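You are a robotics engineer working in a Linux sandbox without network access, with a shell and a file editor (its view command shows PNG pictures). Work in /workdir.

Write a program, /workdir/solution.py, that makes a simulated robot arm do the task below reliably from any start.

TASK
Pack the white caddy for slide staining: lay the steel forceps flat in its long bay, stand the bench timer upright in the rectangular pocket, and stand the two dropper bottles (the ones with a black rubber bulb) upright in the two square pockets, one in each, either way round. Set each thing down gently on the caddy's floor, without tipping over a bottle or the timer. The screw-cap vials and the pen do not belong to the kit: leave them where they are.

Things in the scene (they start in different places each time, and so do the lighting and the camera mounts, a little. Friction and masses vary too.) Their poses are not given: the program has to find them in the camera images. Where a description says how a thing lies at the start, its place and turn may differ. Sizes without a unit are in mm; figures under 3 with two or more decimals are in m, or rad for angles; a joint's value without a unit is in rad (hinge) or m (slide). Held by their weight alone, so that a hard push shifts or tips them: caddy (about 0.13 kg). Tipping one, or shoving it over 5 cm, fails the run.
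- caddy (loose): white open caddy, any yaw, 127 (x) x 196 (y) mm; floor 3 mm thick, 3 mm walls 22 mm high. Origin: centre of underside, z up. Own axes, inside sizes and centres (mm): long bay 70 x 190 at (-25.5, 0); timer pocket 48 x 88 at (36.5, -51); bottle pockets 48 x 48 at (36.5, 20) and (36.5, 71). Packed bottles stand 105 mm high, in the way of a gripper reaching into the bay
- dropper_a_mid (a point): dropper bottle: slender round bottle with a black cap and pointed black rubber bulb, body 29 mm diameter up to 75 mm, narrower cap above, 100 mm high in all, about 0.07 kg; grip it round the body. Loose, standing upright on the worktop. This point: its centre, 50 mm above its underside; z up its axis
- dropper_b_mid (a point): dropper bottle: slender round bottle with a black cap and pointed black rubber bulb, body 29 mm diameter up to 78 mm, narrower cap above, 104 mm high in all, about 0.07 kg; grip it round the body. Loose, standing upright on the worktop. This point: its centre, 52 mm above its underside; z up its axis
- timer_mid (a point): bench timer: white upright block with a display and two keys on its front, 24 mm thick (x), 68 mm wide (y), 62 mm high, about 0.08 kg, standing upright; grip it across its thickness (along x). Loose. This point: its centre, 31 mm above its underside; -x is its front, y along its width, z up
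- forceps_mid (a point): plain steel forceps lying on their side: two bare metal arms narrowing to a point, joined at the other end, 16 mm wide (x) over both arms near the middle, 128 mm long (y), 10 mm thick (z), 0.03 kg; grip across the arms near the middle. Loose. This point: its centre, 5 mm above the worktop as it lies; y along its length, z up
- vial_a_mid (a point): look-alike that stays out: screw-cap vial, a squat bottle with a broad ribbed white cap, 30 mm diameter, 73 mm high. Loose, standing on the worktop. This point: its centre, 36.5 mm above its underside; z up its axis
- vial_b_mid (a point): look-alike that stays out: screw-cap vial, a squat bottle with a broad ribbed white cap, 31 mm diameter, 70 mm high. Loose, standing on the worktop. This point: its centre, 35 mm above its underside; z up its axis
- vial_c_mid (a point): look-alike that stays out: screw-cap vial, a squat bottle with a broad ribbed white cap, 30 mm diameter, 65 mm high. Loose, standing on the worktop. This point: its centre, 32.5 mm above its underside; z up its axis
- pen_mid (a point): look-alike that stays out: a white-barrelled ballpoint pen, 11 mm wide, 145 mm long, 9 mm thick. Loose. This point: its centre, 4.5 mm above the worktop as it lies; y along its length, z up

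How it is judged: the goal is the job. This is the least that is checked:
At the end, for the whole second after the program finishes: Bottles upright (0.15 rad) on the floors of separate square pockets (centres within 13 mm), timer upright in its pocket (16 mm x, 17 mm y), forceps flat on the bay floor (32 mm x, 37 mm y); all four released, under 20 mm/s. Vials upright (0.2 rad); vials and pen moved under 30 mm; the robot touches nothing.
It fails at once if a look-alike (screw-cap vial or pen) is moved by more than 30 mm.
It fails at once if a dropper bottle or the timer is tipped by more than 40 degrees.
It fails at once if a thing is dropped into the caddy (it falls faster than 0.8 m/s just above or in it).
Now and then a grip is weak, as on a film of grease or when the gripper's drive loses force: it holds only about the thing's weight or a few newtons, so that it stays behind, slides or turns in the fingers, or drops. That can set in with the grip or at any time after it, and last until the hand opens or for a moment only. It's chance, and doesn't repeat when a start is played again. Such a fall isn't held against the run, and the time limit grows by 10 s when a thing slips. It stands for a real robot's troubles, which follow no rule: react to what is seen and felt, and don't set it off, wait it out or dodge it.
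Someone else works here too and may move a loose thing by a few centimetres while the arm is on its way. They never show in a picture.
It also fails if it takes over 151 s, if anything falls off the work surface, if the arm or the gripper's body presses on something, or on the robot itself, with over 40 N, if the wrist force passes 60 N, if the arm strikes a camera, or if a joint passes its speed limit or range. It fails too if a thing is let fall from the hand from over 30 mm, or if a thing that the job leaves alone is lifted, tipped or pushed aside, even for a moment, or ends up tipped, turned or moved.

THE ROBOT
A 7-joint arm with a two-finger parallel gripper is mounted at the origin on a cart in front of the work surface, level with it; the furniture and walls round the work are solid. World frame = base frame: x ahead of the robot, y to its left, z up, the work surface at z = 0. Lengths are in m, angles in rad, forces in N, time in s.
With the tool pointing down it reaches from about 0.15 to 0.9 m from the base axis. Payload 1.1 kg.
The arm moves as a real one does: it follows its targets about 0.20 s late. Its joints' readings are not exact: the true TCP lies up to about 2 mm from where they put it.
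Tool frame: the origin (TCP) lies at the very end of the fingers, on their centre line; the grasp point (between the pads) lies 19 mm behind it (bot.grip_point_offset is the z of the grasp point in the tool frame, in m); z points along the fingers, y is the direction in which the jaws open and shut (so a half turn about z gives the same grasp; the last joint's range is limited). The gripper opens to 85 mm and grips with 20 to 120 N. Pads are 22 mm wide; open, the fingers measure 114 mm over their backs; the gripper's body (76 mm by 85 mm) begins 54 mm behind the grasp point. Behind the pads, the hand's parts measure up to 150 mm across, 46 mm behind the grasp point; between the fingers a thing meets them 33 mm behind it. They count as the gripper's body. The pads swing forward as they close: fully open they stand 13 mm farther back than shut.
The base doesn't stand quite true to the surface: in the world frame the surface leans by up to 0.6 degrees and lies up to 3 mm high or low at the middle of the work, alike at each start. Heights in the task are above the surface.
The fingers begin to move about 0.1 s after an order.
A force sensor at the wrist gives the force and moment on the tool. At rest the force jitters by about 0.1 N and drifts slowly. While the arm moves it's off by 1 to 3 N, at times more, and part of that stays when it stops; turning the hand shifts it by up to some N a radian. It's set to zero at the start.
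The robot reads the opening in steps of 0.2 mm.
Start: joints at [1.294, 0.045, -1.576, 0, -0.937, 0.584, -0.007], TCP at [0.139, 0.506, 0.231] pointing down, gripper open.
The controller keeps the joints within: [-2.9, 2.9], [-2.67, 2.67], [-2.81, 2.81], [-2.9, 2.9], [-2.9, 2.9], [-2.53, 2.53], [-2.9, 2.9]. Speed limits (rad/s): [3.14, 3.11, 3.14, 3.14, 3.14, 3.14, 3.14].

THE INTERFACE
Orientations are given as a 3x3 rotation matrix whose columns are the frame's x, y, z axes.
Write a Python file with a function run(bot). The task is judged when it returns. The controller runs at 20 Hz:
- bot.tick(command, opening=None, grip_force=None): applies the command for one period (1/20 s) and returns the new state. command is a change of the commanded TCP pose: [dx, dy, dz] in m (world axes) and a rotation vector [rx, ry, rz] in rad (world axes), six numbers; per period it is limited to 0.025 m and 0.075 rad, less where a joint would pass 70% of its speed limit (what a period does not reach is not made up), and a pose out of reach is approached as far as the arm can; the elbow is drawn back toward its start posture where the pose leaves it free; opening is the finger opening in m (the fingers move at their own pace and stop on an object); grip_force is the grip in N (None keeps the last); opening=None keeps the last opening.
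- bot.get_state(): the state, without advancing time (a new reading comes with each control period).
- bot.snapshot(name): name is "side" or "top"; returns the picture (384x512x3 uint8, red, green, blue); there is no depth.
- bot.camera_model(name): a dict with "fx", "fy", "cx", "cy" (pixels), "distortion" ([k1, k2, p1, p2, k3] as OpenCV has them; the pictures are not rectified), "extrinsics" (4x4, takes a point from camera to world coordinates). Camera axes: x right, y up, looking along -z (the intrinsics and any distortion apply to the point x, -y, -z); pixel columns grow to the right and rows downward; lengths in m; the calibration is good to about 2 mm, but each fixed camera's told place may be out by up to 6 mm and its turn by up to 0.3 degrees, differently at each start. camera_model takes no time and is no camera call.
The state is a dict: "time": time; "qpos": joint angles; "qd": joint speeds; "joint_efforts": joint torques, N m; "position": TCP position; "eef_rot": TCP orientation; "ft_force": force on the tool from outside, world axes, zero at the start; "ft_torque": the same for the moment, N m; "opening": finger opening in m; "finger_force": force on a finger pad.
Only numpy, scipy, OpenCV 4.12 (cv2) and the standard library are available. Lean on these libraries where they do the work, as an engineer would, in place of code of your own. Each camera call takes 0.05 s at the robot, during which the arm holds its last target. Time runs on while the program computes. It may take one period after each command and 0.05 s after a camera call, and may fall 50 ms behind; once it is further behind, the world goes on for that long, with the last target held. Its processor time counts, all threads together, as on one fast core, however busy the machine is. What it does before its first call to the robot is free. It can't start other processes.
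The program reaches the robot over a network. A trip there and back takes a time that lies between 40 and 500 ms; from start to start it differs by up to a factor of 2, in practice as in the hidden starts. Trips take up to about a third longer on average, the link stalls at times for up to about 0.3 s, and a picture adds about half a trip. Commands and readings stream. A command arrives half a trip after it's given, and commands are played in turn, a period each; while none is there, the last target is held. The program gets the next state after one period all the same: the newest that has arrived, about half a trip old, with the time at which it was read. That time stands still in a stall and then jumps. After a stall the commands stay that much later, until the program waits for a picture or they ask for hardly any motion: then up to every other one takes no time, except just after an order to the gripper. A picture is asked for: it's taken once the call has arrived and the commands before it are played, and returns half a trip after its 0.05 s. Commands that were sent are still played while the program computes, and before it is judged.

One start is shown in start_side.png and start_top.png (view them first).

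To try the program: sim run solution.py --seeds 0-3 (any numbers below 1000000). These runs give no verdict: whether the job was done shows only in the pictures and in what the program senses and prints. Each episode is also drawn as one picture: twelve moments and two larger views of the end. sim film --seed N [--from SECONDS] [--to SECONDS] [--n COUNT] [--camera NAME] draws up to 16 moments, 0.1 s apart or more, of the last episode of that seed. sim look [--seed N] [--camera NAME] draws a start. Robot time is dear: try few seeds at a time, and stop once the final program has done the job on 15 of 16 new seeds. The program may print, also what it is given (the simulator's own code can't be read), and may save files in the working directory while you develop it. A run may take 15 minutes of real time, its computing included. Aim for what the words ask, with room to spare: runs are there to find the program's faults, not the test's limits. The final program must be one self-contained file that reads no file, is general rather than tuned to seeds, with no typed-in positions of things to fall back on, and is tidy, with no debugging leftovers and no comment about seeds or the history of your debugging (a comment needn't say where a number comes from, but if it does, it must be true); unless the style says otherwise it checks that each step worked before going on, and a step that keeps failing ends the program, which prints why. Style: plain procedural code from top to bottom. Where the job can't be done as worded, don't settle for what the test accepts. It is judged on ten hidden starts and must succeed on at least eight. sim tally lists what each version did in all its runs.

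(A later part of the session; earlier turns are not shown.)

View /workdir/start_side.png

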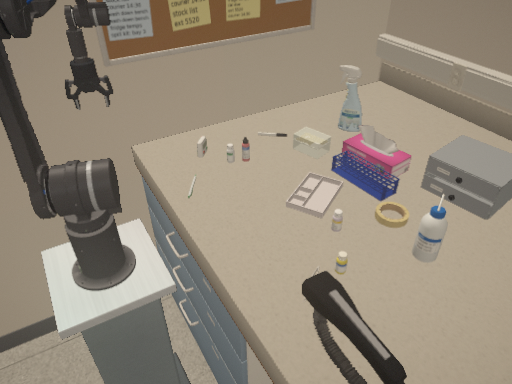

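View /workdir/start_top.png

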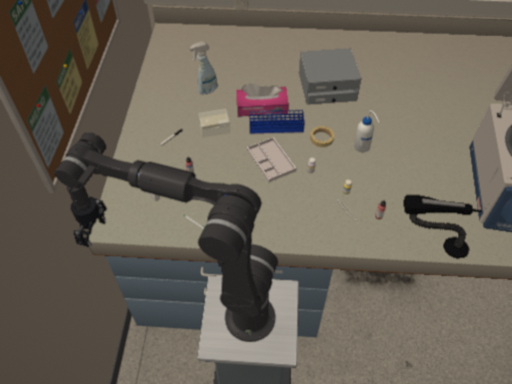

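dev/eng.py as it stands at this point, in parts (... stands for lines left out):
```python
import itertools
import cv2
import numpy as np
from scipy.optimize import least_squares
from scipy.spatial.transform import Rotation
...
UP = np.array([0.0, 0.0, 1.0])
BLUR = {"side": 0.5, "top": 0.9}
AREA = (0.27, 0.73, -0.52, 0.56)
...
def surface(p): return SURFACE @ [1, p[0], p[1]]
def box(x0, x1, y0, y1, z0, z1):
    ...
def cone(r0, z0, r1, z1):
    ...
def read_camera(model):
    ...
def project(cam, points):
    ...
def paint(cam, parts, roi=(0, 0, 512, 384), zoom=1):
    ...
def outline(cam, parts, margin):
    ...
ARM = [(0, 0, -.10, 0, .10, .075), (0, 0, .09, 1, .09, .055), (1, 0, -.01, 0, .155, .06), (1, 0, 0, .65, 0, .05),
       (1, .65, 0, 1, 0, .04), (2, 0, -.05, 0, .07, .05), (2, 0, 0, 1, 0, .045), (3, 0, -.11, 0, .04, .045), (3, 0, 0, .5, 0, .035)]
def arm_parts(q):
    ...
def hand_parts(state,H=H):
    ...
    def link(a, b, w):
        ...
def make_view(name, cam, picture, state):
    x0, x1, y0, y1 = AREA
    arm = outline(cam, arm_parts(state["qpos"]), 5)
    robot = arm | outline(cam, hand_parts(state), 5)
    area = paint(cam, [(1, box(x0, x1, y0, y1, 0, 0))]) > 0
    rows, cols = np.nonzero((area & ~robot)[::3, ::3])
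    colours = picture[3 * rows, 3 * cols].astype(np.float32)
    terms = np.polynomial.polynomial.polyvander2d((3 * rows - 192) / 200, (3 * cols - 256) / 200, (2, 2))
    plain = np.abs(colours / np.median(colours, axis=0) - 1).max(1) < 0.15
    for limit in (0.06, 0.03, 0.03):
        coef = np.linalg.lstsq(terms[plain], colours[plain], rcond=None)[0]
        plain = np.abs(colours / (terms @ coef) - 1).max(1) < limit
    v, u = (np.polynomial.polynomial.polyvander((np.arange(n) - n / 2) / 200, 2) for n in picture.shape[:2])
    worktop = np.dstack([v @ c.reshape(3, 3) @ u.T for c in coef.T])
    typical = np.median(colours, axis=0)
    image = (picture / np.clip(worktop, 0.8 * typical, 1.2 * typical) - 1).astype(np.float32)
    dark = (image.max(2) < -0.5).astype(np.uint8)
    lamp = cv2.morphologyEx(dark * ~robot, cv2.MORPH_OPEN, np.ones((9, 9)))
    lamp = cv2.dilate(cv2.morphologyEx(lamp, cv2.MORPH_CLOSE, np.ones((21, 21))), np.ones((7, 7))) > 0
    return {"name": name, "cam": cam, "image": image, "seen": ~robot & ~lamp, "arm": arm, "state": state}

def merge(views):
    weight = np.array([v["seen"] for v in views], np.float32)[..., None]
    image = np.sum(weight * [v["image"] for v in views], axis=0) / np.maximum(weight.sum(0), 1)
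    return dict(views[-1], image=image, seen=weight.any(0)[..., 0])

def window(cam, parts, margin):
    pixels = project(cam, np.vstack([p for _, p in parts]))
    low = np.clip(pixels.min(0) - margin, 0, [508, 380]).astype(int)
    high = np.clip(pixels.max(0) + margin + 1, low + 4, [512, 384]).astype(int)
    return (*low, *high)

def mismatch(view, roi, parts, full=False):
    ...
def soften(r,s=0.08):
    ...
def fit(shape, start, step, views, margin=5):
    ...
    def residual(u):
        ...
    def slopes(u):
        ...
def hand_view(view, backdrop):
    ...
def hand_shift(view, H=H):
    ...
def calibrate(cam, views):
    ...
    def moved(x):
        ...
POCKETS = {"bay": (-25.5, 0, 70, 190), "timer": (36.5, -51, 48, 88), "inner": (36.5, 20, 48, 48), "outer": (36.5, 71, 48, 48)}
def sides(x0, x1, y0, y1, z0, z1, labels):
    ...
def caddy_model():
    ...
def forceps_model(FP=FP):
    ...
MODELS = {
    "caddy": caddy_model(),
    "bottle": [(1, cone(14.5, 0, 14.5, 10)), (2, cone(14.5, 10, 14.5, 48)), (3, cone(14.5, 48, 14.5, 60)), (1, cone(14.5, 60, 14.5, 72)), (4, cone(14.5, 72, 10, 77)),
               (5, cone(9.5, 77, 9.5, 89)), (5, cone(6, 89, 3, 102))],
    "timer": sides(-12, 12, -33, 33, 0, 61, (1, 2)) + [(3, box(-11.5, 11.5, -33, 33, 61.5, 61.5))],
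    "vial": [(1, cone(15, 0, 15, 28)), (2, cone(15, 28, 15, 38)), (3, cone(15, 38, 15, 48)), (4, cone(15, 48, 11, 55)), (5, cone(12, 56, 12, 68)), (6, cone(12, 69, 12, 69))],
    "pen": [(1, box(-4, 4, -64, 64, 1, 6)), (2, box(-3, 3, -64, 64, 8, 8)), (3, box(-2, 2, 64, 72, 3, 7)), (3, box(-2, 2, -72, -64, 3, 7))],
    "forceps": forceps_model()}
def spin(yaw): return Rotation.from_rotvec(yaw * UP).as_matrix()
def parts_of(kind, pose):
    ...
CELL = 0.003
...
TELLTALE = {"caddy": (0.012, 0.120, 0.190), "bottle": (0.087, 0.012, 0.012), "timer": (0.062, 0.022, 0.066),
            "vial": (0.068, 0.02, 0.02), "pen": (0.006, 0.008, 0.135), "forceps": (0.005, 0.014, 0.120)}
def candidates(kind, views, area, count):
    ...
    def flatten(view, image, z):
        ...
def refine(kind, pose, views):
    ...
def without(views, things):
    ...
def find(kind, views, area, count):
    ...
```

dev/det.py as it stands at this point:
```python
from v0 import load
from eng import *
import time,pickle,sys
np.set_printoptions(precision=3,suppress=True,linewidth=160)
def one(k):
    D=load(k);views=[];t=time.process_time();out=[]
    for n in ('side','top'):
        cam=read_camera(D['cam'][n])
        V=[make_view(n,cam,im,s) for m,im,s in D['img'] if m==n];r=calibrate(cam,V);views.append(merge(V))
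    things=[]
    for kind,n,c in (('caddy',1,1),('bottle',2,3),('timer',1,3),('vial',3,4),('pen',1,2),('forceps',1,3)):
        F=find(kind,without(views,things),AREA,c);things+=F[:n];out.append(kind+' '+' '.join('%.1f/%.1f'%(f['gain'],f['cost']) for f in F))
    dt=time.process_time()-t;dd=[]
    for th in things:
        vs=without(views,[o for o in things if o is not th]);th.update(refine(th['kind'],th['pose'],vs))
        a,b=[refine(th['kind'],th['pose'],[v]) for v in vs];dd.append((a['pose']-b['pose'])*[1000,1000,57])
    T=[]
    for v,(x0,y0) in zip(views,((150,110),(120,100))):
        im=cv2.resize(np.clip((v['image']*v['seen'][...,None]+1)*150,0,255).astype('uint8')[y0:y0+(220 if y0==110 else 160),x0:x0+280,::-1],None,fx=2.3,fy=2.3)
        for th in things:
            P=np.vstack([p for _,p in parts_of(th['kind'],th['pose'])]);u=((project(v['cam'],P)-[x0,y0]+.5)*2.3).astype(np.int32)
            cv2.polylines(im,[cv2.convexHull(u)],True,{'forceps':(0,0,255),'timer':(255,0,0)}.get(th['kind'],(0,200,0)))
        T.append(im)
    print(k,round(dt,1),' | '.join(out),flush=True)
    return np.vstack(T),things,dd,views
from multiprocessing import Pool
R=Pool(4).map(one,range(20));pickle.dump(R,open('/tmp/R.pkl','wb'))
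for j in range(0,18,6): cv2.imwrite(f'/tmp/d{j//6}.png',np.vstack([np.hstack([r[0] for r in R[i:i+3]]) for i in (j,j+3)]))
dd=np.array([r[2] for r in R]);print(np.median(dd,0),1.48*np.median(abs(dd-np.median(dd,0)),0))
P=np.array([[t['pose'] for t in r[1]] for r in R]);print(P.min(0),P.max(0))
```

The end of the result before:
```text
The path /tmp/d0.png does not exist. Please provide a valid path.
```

```bash
cd /workdir/dev; sed -i 's/^def surface.*/def surface(p): return SURFACE[0]+SURFACE[1]*p[0]+SURFACE[2]*p[1]/' eng.py;export OMP_NUM_THREADS=1 OPENBLAS_NUM_THREADS=1; time python3 det.py
```

View /tmp/d0.png

```text
4 2.6 caddy 202.4/30.0 82.2/150.2 | bottle 25.6/5.7 23.3/9.1 2.6/18.0 | timer 20.7/5.9 20.2/6.5 0.7/8.1 | vial 13.4/2.7 11.2/2.9 6.9/0.6 0.6/5.4 | pen 7.7/2.5 4.1/4.4 | forceps 12.8/18.9 1.3/32.4 1.0/0.8
6 2.7 caddy 186.8/17.7 97.7/106.7 | bottle 35.1/28.5 32.7/3.4 6.3/9.5 | timer 16.3/9.7 16.1/8.2 16.1/11.9 | vial 9.3/3.4 8.8/1.4 5.7/1.0 0.1/2.0 | pen 3.1/1.9 2.0/2.8 | forceps 6.0/18.1 5.5/3.0 4.5/3.4
0 2.7 caddy 166.3/48.8 64.1/151.0 | bottle 27.3/7.6 22.3/4.4 6.0/9.1 | timer 27.2/28.3 16.8/39.7 4.5/15.5 | vial 16.4/2.8 11.1/3.3 8.8/3.1 0.4/2.4 | pen 2.5/1.3 1.8/2.0 | forceps 7.4/26.1 6.8/19.4 2.1/1.8
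2 2.7 caddy 171.4/26.7 69.1/129.1 | bottle 25.4/7.4 22.2/8.2 4.0/12.6 | timer 14.1/7.4 8.8/12.6 1.7/13.2 | vial 14.8/4.4 11.4/2.9 11.0/3.7 0.0/1.4 | pen 1.4/0.7 0.5/1.5 | forceps 13.4/26.0 8.1/33.2 3.6/2.9
5 2.6 caddy 204.8/42.0 115.4/131.4 | bottle 30.7/5.4 22.2/14.4 6.6/26.0 | timer 16.4/16.3 16.4/11.3 3.8/6.2 | vial 16.2/5.6 8.5/1.7 6.3/1.4 0.6/2.8 | pen 1.6/1.4 1.2/1.8 | forceps 14.4/25.0 3.0/2.2 2.4/2.8
1 2.7 caddy 59.9/16.9 32.1/44.8 | bottle 26.2/6.0 22.3/4.9 5.6/17.8 | timer 24.8/43.2 20.0/46.4 1.9/3.1 | vial 10.7/4.4 9.8/3.2 3.8/1.2 2.1/2.6 | pen 4.5/1.4 3.8/1.8 | forceps 4.5/12.2 2.4/1.7 0.9/3.2
7 2.7 caddy 174.1/23.3 94.5/103.0 | bottle 24.7/3.4 16.7/2.9 16.7/2.6 | timer 28.7/11.1 28.4/10.7 27.8/12.1 | vial 13.8/4.0 10.1/1.4 9.2/2.7 0.6/3.3 | pen 8.5/3.4 6.8/3.5 | forceps 9.7/19.3 0.9/25.1 0.3/0.9
3 3.0 caddy 161.7/19.4 63.2/117.9 | bottle 37.5/4.7 12.5/10.9 10.0/14.9 | timer 24.0/8.2 23.7/8.4 22.1/15.1 | vial 13.0/2.7 8.8/0.9 5.9/1.5 0.6/2.7 | pen 6.1/2.8 4.8/3.5 | forceps 2.5/1.2 2.0/1.5 1.3/2.1
12 2.6 caddy 177.8/18.8 72.5/124.1 | bottle 25.7/6.5 23.5/3.9 2.2/7.8 | timer 8.1/1.9 3.7/6.4 0.9/21.3 | vial 18.6/3.9 15.3/5.0 9.4/2.4 0.6/2.6 | pen 7.4/3.3 6.2/3.9 | forceps 14.2/24.2 2.6/1.7 0.4/4.2
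8 2.8 caddy 223.2/21.8 119.8/125.2 | bottle 32.8/8.0 24.5/4.7 3.6/6.5 | timer 32.0/12.1 31.9/10.9 27.7/13.6 | vial 15.0/2.1 10.1/1.3 10.1/2.9 0.5/2.7 | pen 1.8/0.6 1.3/1.0 | forceps 11.1/22.6 5.1/3.5 4.5/3.6
10 2.8 caddy 175.9/14.2 113.7/76.4 | bottle 23.8/4.8 19.6/2.9 5.5/4.3 | timer 11.3/15.9 10.0/13.6 2.3/6.5 | vial 8.8/2.6 6.8/1.9 4.0/1.6 0.7/2.7 | pen 1.7/0.8 1.5/0.9 | forceps 10.2/23.0 2.2/35.8 1.9/2.0
14 2.9 caddy 188.2/48.3 124.3/112.2 | bottle 27.4/7.4 12.4/4.8 5.3/12.0 | timer 10.9/4.6 2.0/4.6 1.9/4.0 | vial 4.7/1.9 3.4/2.9 3.3/2.5 1.4/4.5 | pen 2.1/1.4 1.8/1.3 | forceps 18.7/18.7 3.0/41.8 2.0/1.9
11 2.7 caddy 150.5/22.0 58.4/114.2 | bottle 10.2/2.9 10.2/2.8 7.9/2.7 | timer 17.8/6.0 17.8/10.4 1.4/11.1 | vial 10.3/3.0 9.4/2.2 7.4/2.7 0.4/3.6 | pen 5.1/3.0 4.2/3.5 | forceps 10.4/18.8 2.5/7.5 1.7/0.9
13 2.8 caddy 144.4/17.4 78.7/83.1 | bottle 20.4/6.4 14.6/2.6 14.5/2.6 | timer 17.3/16.3 17.2/11.1 16.7/14.5 | vial 10.3/5.9 9.5/3.7 7.8/1.7 0.0/1.9 | pen 2.1/0.7 1.0/1.3 | forceps 15.7/23.0 3.4/2.1 2.2/3.1
9 2.9 caddy 187.4/25.8 103.5/109.7 | bottle 36.9/27.3 10.4/9.6 4.1/15.9 | timer 18.9/6.4 18.1/7.1 5.3/5.9 | vial 14.5/1.7 14.4/3.4 9.6/1.5 0.5/2.4 | pen 6.1/2.9 5.5/3.3 | forceps 2.9/1.2 2.7/1.2 2.6/1.1
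15 2.8 caddy 207.4/20.2 91.4/136.2 | bottle 13.9/5.6 13.8/8.4 3.0/6.1 | timer 11.7/7.4 11.5/27.5 3.5/12.6 | vial 12.1/3.4 11.9/2.8 9.7/2.5 0.5/5.2 | pen 8.0/3.3 6.9/3.3 | forceps 13.2/24.2 2.0/1.2 1.8/1.0
16 2.7 caddy 237.0/51.0 131.7/156.3 | bottle 38.4/5.2 22.1/13.1 6.3/10.1 | timer 24.1/7.6 24.1/7.6 23.3/8.4 | vial 11.7/3.3 7.8/1.8 7.6/1.1 0.5/2.7 | pen 7.1/4.0 4.3/5.6 | forceps 13.8/23.1 7.8/34.7 4.1/1.8
18 2.8 caddy 125.2/16.7 42.4/99.5 | bottle 36.8/23.1 35.5/8.5 9.7/30.1 | timer 13.2/5.4 13.0/4.8 12.8/5.6 | vial 13.8/2.5 11.4/1.6 8.9/2.1 0.5/2.7 | pen 1.6/1.2 1.2/1.3 | forceps 6.9/20.1 5.0/2.6 4.4/2.7
17 2.7 caddy 189.5/19.3 103.2/105.6 | bottle 18.2/3.2 17.8/6.0 4.1/23.6 | timer 22.0/13.0 21.4/15.6 21.1/12.8 | vial 10.3/3.1 7.7/2.3 5.9/0.9 0.1/2.2 | pen 4.1/1.4 3.0/2.3 | forceps 15.5/17.9 7.2/32.1 1.7/2.6
19 2.7 caddy 131.1/15.3 57.4/89.0 | bottle 29.7/5.4 10.3/3.2 3.2/20.6 | timer 17.3/10.2 17.0/10.0 2.0/5.2 | vial 11.0/5.5 7.8/3.8 4.9/2.3 0.6/4.7 | pen 7.5/3.1 4.2/4.8 | forceps 10.3/29.4 1.0/39.3 0.4/0.9
[[ 0.662  2.227 -0.267]
 [ 0.811  1.148  0.   ]
 [ 0.838  2.448  0.   ]
 [ 0.48   1.207  1.217]
 [ 0.821  0.628  0.   ]
 [ 1.037  1.492  0.   ]
 [ 0.685  0.058  0.   ]
 [ 0.974  1.655  0.332]
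 [ 2.509 -0.552 -5.177]] [[0.657 0.734 0.118]
 [0.512 2.975 0.   ]
 [0.68  2.976 0.   ]
 [0.641 2.143 5.431]
 [0.806 1.612 0.   ]
 [0.916 2.98  0.   ]
 [1.708 2.811 0.   ]
 [1.468 2.844 0.491]
 [3.482 6.425 5.105]]
[[ 0.456 -0.083  0.509]
 [ 0.329 -0.459  0.   ]
 [ 0.429 -0.389  0.   ]
 [ 0.351 -0.481  0.023]
 [ 0.418 -0.361  0.   ]
 [ 0.42  -0.377  0.   ]
 [ 0.439 -0.417  0.   ]
 [ 0.34  -0.288 -0.019]
 [ 0.457 -0.527 -0.008]] [[0.703 0.118 5.495]
 [0.691 0.398 0.   ]
 [0.66  0.442 0.   ]
 [0.64  0.506 3.064]
 [0.68  0.429 0.   ]
 [0.688 0.416 0.   ]
 [0.654 0.377 0.   ]
 [0.443 0.28  3.057]
 [0.518 0.316 3.022]]

real	0m19.767s
user	1m1.140s
sys	0m2.796s
```

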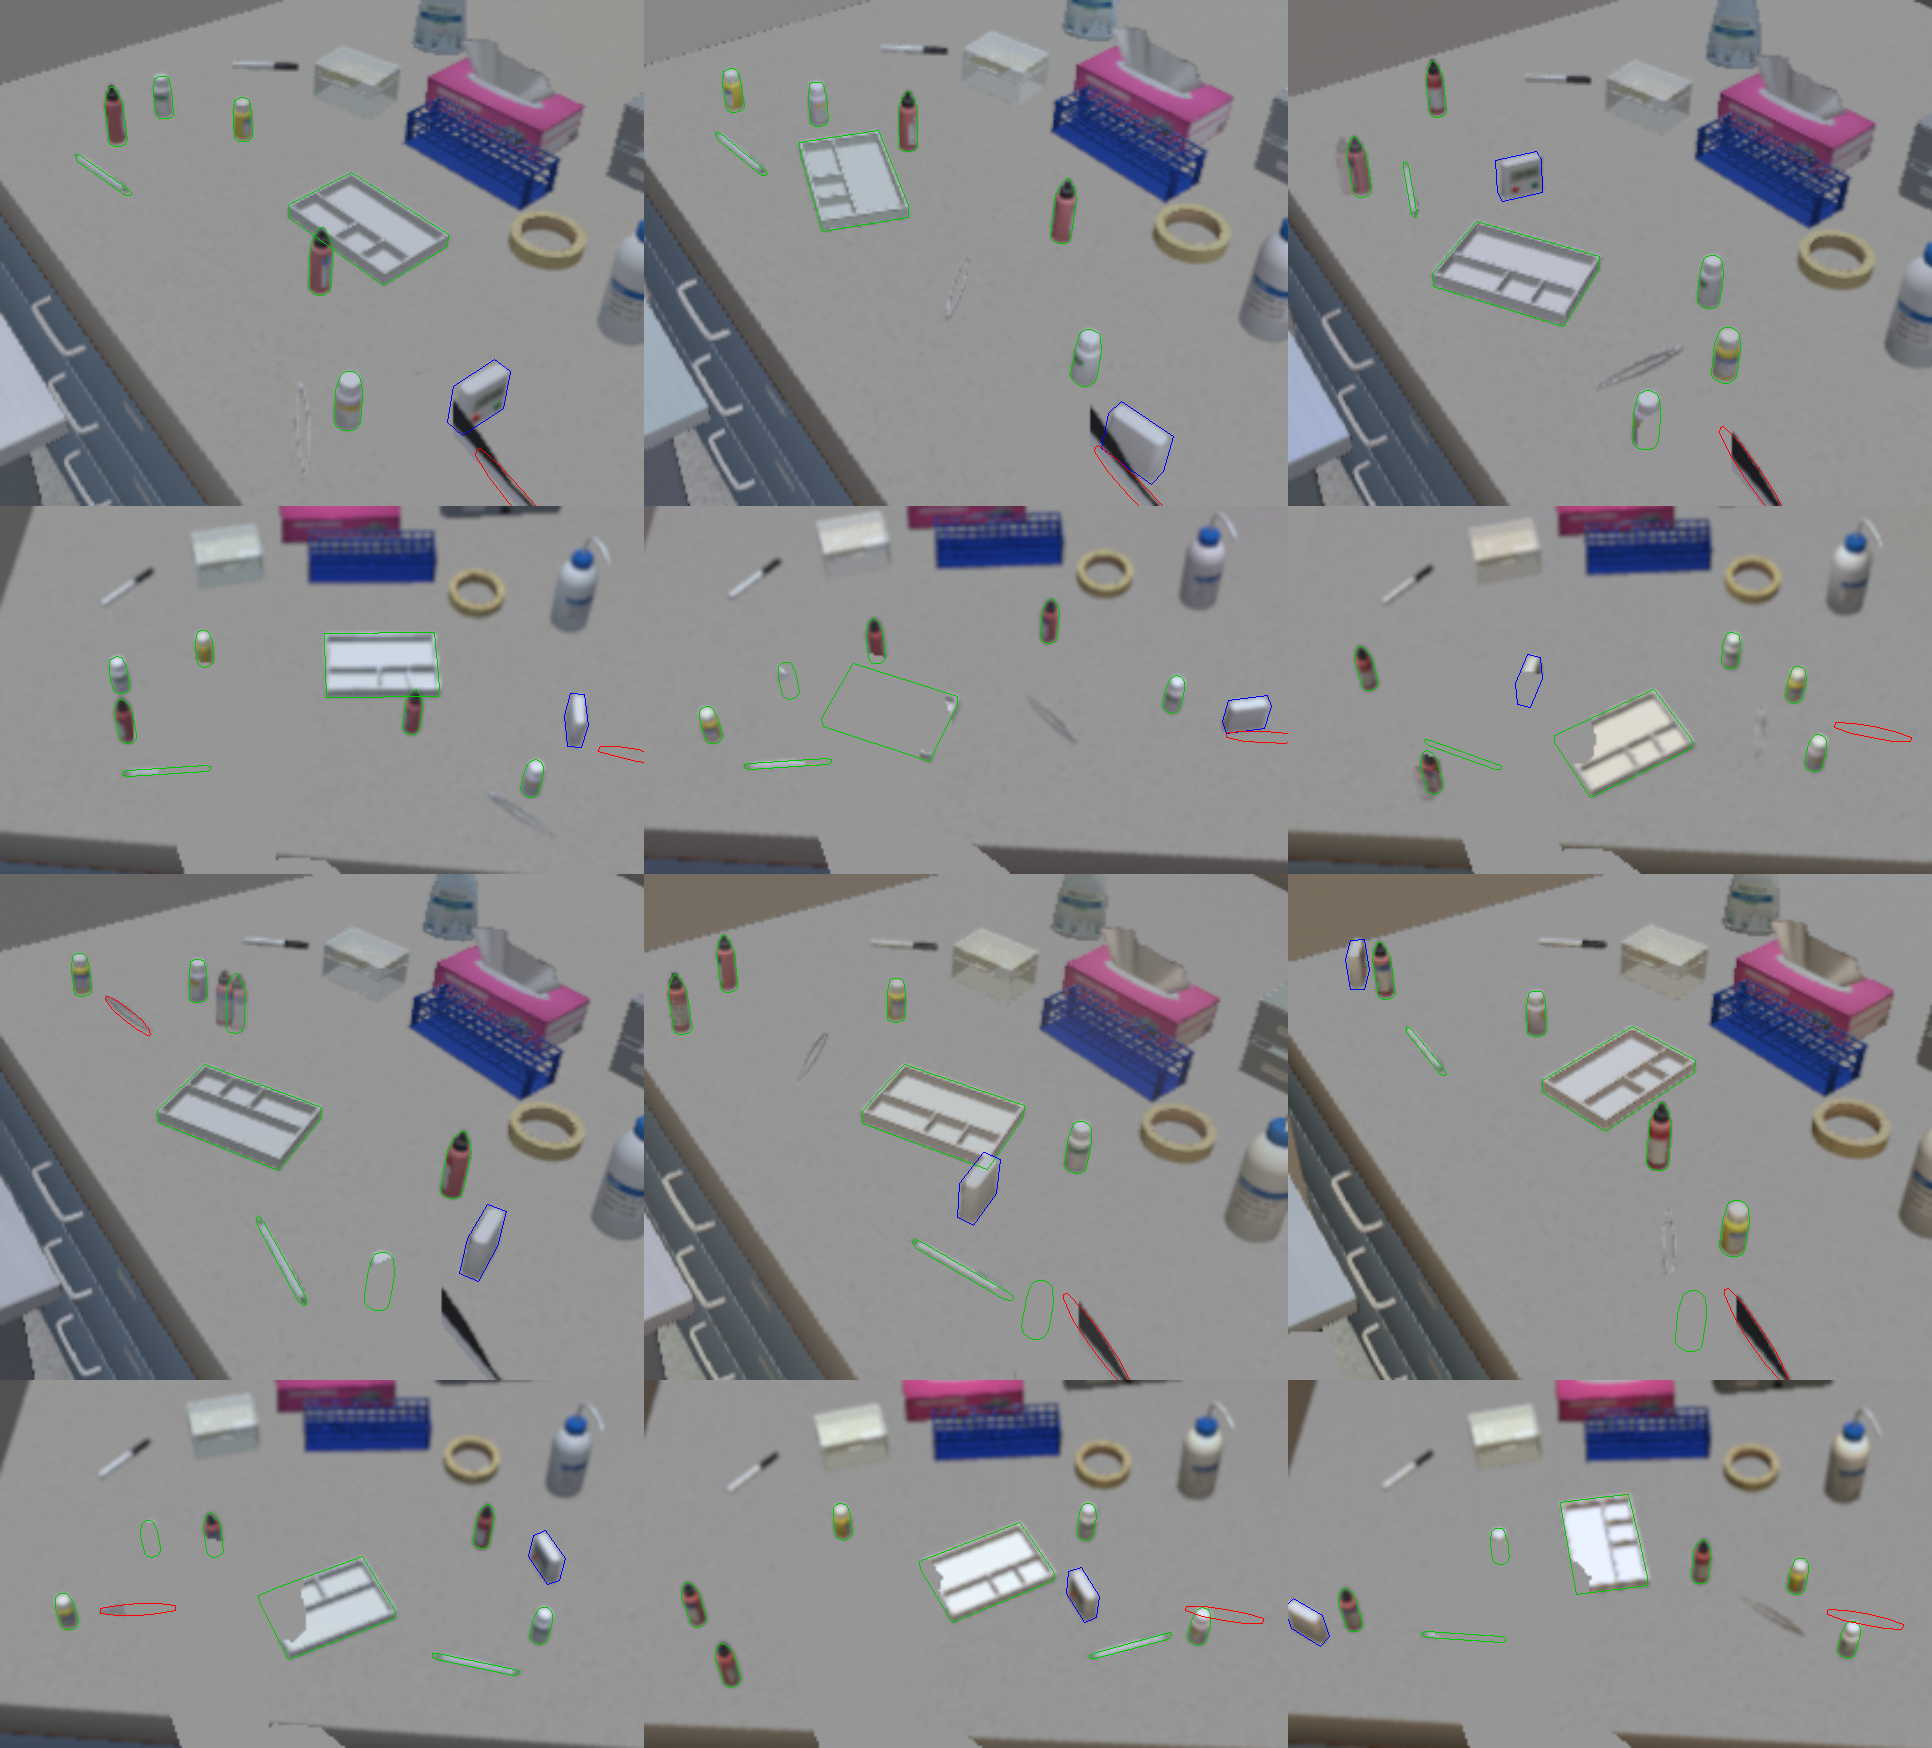

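```bash
cd /workdir/dev; python3 - <<'E'
s=open('eng.py').read()
a=s.index('    dark = (image.max(2) < -0.5)');b=s.index('    return {"name": name')
s=s[:a]+'''    dark = ((image.max(2) < -0.45) & ~robot).astype(np.uint8)
    _, blobs = cv2.connectedComponents(dark)
    bulky = np.isin(blobs, np.unique(blobs[(cv2.erode(dark, np.ones((11, 11))) > 0) & area]))
    lamp = cv2.dilate(cv2.morphologyEx(bulky.astype(np.uint8), cv2.MORPH_CLOSE, np.ones((15, 15))), np.ones((5, 5))) > 0
'''+s[b:]
a=s.index('def merge');b=s.index('def window')
s=s[:a]+'''def merge(views):
    image, seen = views[0]["image"], views[0]["seen"]
    for view in views[1:]:
        image, seen = np.where(view["seen"][..., None], view["image"], image), seen | view["seen"]
    return dict(views[-1], image=image, seen=seen)

'''+s[b:]
open('eng.py','w').write(s)
E
python3 det.py; cat > close.py <<'E'
from eng import *
import pickle,sys
R=pickle.load(open('/tmp/R.pkl','rb'));idx=int(sys.argv[1]);h=int(sys.argv[2]);z=float(sys.argv[3]);T=[]
for _,things,_,views in R[:16]:
    th=things[idx];P=parts_of(th['kind'],th['pose']);col=[]
    for v in views:
        u=project(v['cam'],np.mean([p.mean(0) for _,p in P],0))[0].astype(int);roi=(u[0]-h,u[1]-h,u[0]+h,u[1]+h)
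        o,c=mismatch(v,roi,P,True);col+=[v['image'][roi[1]:roi[3],roi[0]:roi[2]]*v['seen'][roi[1]:roi[3],roi[0]:roi[2],None],o]
    T.append(np.vstack(col))
im=np.vstack([np.hstack(T[:8]),np.hstack(T[8:])]);f=1800/im.shape[1]
cv2.imwrite(sys.argv[4],cv2.resize(np.clip(im*z+128,0,255).astype('uint8')[...,::-1],None,fx=f,fy=f,interpolation=0))
E
python3 close.py 8 24 400 /tmp/a.png;python3 close.py 3 20 200 /tmp/b.png
```

View /tmp/a.png

View /tmp/b.png

```text
0 5.4 caddy 163.4/49.0 64.3/148.0 | bottle 27.0/7.5 22.2/4.5 5.9/8.9 | timer 20.4/10.2 19.9/10.5 19.8/10.8 | vial 16.2/2.8 11.1/3.3 8.7/3.0 0.4/2.4 | pen 2.5/1.3 1.7/2.0 | forceps 2.0/1.9 1.3/2.3 1.3/2.2
6 5.4 caddy 184.8/18.0 96.3/106.5 | bottle 32.3/3.4 31.1/7.6 2.4/28.4 | timer 16.1/9.6 15.9/11.8 15.7/8.3 | vial 9.1/3.3 8.8/1.4 5.6/1.1 0.1/1.9 | pen 3.0/1.8 2.0/2.7 | forceps 5.5/3.0 4.3/3.5 4.3/3.0
4 5.3 caddy 201.6/29.8 82.1/149.3 | bottle 25.3/5.7 23.1/9.0 2.7/17.9 | timer 20.6/5.9 20.2/6.4 0.8/8.0 | vial 13.2/2.7 11.2/2.9 6.9/0.6 0.6/5.4 | pen 7.8/2.5 4.7/4.0 | forceps 1.0/0.8 0.3/1.5 0.2/1.6
2 6.3 caddy 168.1/28.2 68.0/128.3 | bottle 25.8/6.1 21.7/8.2 4.0/12.5 | timer 13.9/7.4 8.8/12.5 1.6/13.9 | vial 14.4/4.4 12.0/3.0 10.7/3.7 0.0/1.3 | pen 1.3/0.6 0.5/1.5 | forceps 3.4/2.9 2.9/2.8 1.9/3.9
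1 5.3 caddy 58.7/16.9 31.6/44.0 | bottle 25.9/6.0 22.2/4.9 5.6/17.7 | timer 23.3/7.2 22.1/8.9 1.8/3.0 | vial 10.6/4.4 9.7/3.2 3.6/1.2 2.0/2.5 | pen 4.4/1.4 3.6/1.9 | forceps 2.3/1.8 2.1/1.8 2.0/2.2
7 5.9 caddy 173.1/23.9 94.1/102.9 | bottle 24.7/3.5 16.3/2.9 16.3/2.6 | timer 28.1/10.4 28.0/11.2 27.4/11.9 | vial 14.1/4.0 10.1/1.4 9.1/2.6 0.6/3.3 | pen 8.4/3.4 6.7/3.5 | forceps 0.3/0.9 0.1/1.1 -0.0/1.2
5 5.8 caddy 201.5/42.2 114.9/128.8 | bottle 30.3/5.4 21.8/14.2 6.5/25.6 | timer 16.3/11.1 16.2/16.0 2.7/5.1 | vial 16.0/5.5 8.5/1.7 6.3/1.5 0.6/2.8 | pen 1.5/1.4 1.3/1.7 | forceps 3.0/2.2 2.4/2.8 0.4/4.2
3 5.9 caddy 160.0/19.8 62.3/117.5 | bottle 37.0/4.7 13.7/9.3 11.6/10.8 | timer 23.6/8.1 23.4/8.2 1.8/8.6 | vial 12.8/2.7 9.3/1.0 5.8/0.8 0.6/2.7 | pen 5.9/2.8 4.6/3.4 | forceps 2.5/1.0 1.9/1.4 0.5/3.0
8 5.8 caddy 222.1/22.3 119.5/124.9 | bottle 32.4/5.4 24.2/4.8 3.5/6.4 | timer 31.8/11.8 31.3/11.0 26.8/14.0 | vial 14.8/2.2 10.2/2.9 10.1/1.4 0.5/2.7 | pen 1.7/0.6 1.3/1.0 | forceps 5.0/3.5 4.3/3.7 4.2/3.1
10 5.8 caddy 175.5/14.0 113.4/76.1 | bottle 23.6/4.9 19.7/3.0 5.6/4.3 | timer 11.8/8.4 10.3/11.4 2.3/6.4 | vial 8.7/2.6 6.7/1.8 4.0/1.6 0.7/2.7 | pen 1.6/0.9 1.5/0.9 | forceps 2.0/2.0 1.6/2.0 1.6/2.2
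12 5.9 caddy 175.8/18.5 72.0/122.3 | bottle 25.5/6.2 23.4/3.9 2.2/7.5 | timer 7.9/1.9 3.6/6.1 1.5/11.2 | vial 18.2/3.8 15.0/5.0 9.2/2.2 0.6/2.7 | pen 7.2/3.2 6.1/3.8 | forceps 2.5/1.6 2.5/1.7 1.5/3.0
14 5.6 caddy 184.8/47.9 120.9/111.7 | bottle 25.5/5.1 9.4/3.8 5.3/11.5 | timer 10.8/4.5 2.0/4.5 1.9/4.1 | vial 4.6/1.9 3.4/2.8 3.3/2.5 1.4/4.4 | pen 2.0/1.4 1.7/1.3 | forceps 2.0/2.0 1.7/1.9 1.5/2.4
9 5.3 caddy 186.1/25.8 103.6/108.3 | bottle 27.2/3.3 12.8/9.0 4.0/15.9 | timer 18.6/6.3 18.2/6.7 4.2/5.3 | vial 14.3/1.7 14.2/3.3 8.2/1.3 0.5/2.4 | pen 6.0/2.9 5.3/3.4 | forceps 2.9/1.2 2.7/1.1 2.6/1.1
11 4.9 caddy 149.3/22.4 58.1/113.5 | bottle 10.1/2.8 7.9/2.8 2.0/6.3 | timer 17.6/5.9 17.6/10.2 2.3/11.0 | vial 10.0/2.9 9.3/2.2 8.1/2.9 0.4/3.6 | pen 4.9/3.1 4.1/3.4 | forceps 1.6/0.9 1.5/0.8 0.8/1.8
15 5.6 caddy 206.4/20.4 91.1/135.6 | bottle 13.9/5.6 13.8/8.4 2.9/6.1 | timer 11.7/3.1 11.5/2.9 3.5/12.4 | vial 11.8/3.4 11.6/2.8 9.6/2.5 0.5/5.1 | pen 7.6/3.4 6.3/3.7 | forceps 2.0/1.1 1.8/1.0 1.7/1.2
13 5.7 caddy 143.7/17.2 78.8/82.2 | bottle 20.1/6.2 15.0/2.4 15.0/2.3 | timer 17.2/15.7 17.0/10.5 16.5/14.2 | vial 10.1/5.8 9.3/3.6 7.8/1.7 0.0/1.8 | pen 2.0/0.7 0.9/1.2 | forceps 3.3/2.1 3.1/1.9 2.1/3.1
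16 5.3 caddy 234.6/50.9 131.4/154.2 | bottle 37.9/5.2 23.9/11.3 6.3/10.1 | timer 23.8/7.4 23.7/7.5 22.9/8.3 | vial 11.6/3.3 7.5/1.1 7.5/1.7 0.5/2.7 | pen 7.0/3.9 3.9/5.8 | forceps 4.0/1.8 3.5/1.6 3.4/2.0
18 5.5 caddy 124.0/16.3 42.1/98.2 | bottle 35.0/8.3 22.3/4.2 9.5/29.6 | timer 13.1/5.3 12.9/4.6 11.2/7.4 | vial 13.5/2.4 11.3/1.6 8.8/2.0 0.5/2.7 | pen 1.6/1.2 1.1/1.4 | forceps 4.9/2.7 4.2/2.9 3.4/3.5
17 5.0 caddy 188.0/19.5 102.7/104.8 | bottle 18.2/3.2 17.6/5.9 4.0/23.3 | timer 21.8/12.8 20.9/15.5 20.6/12.9 | vial 10.1/3.0 7.6/2.2 5.9/0.9 0.1/2.1 | pen 4.1/1.4 2.8/2.4 | forceps 1.6/2.7 1.3/9.8 0.2/2.4
19 5.8 caddy 130.1/15.2 57.2/88.2 | bottle 29.4/5.4 10.1/3.1 3.2/20.3 | timer 17.1/10.0 16.8/9.7 2.0/5.2 | vial 10.8/5.4 8.5/4.0 4.8/2.3 0.6/4.6 | pen 7.3/3.2 4.1/4.8 | forceps 0.4/0.9 0.2/1.1 0.1/1.2
[[ 0.599  2.158 -0.264]
 [ 0.761  1.555  0.   ]
 [ 1.098  1.686  0.   ]
 [ 0.317  0.768  1.713]
 [ 0.981  0.699  0.   ]
 [ 0.987  0.76   0.   ]
 [ 1.145  2.613  0.   ]
 [ 1.344  2.04   0.23 ]
 [ 0.     0.     0.   ]] [[0.648 0.568 0.138]
 [0.814 2.462 0.   ]
 [1.545 2.496 0.   ]
 [0.834 1.536 5.256]
 [0.954 1.374 0.   ]
 [0.701 2.857 0.   ]
 [1.498 3.779 0.   ]
 [1.381 4.139 0.421]
 [0.679 0.149 0.214]]
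[[ 0.456 -0.083  0.509]
 [ 0.329 -0.46   0.   ]
 [ 0.43  -0.44   0.   ]
 [ 0.35  -0.48   0.027]
 [ 0.418 -0.361  0.   ]
 [ 0.42  -0.416  0.   ]
 [ 0.439 -0.408  0.   ]
 [ 0.34  -0.288 -0.02 ]
 [ 0.367 -0.362  0.08 ]] [[0.704 0.118 5.495]
 [0.691 0.398 0.   ]
 [0.66  0.442 0.   ]
 [0.64  0.505 3.061]
 [0.68  0.429 0.   ]
 [0.688 0.416 0.   ]
 [0.654 0.377 0.   ]
 [0.443 0.28  3.059]
 [0.517 0.344 2.926]]
```

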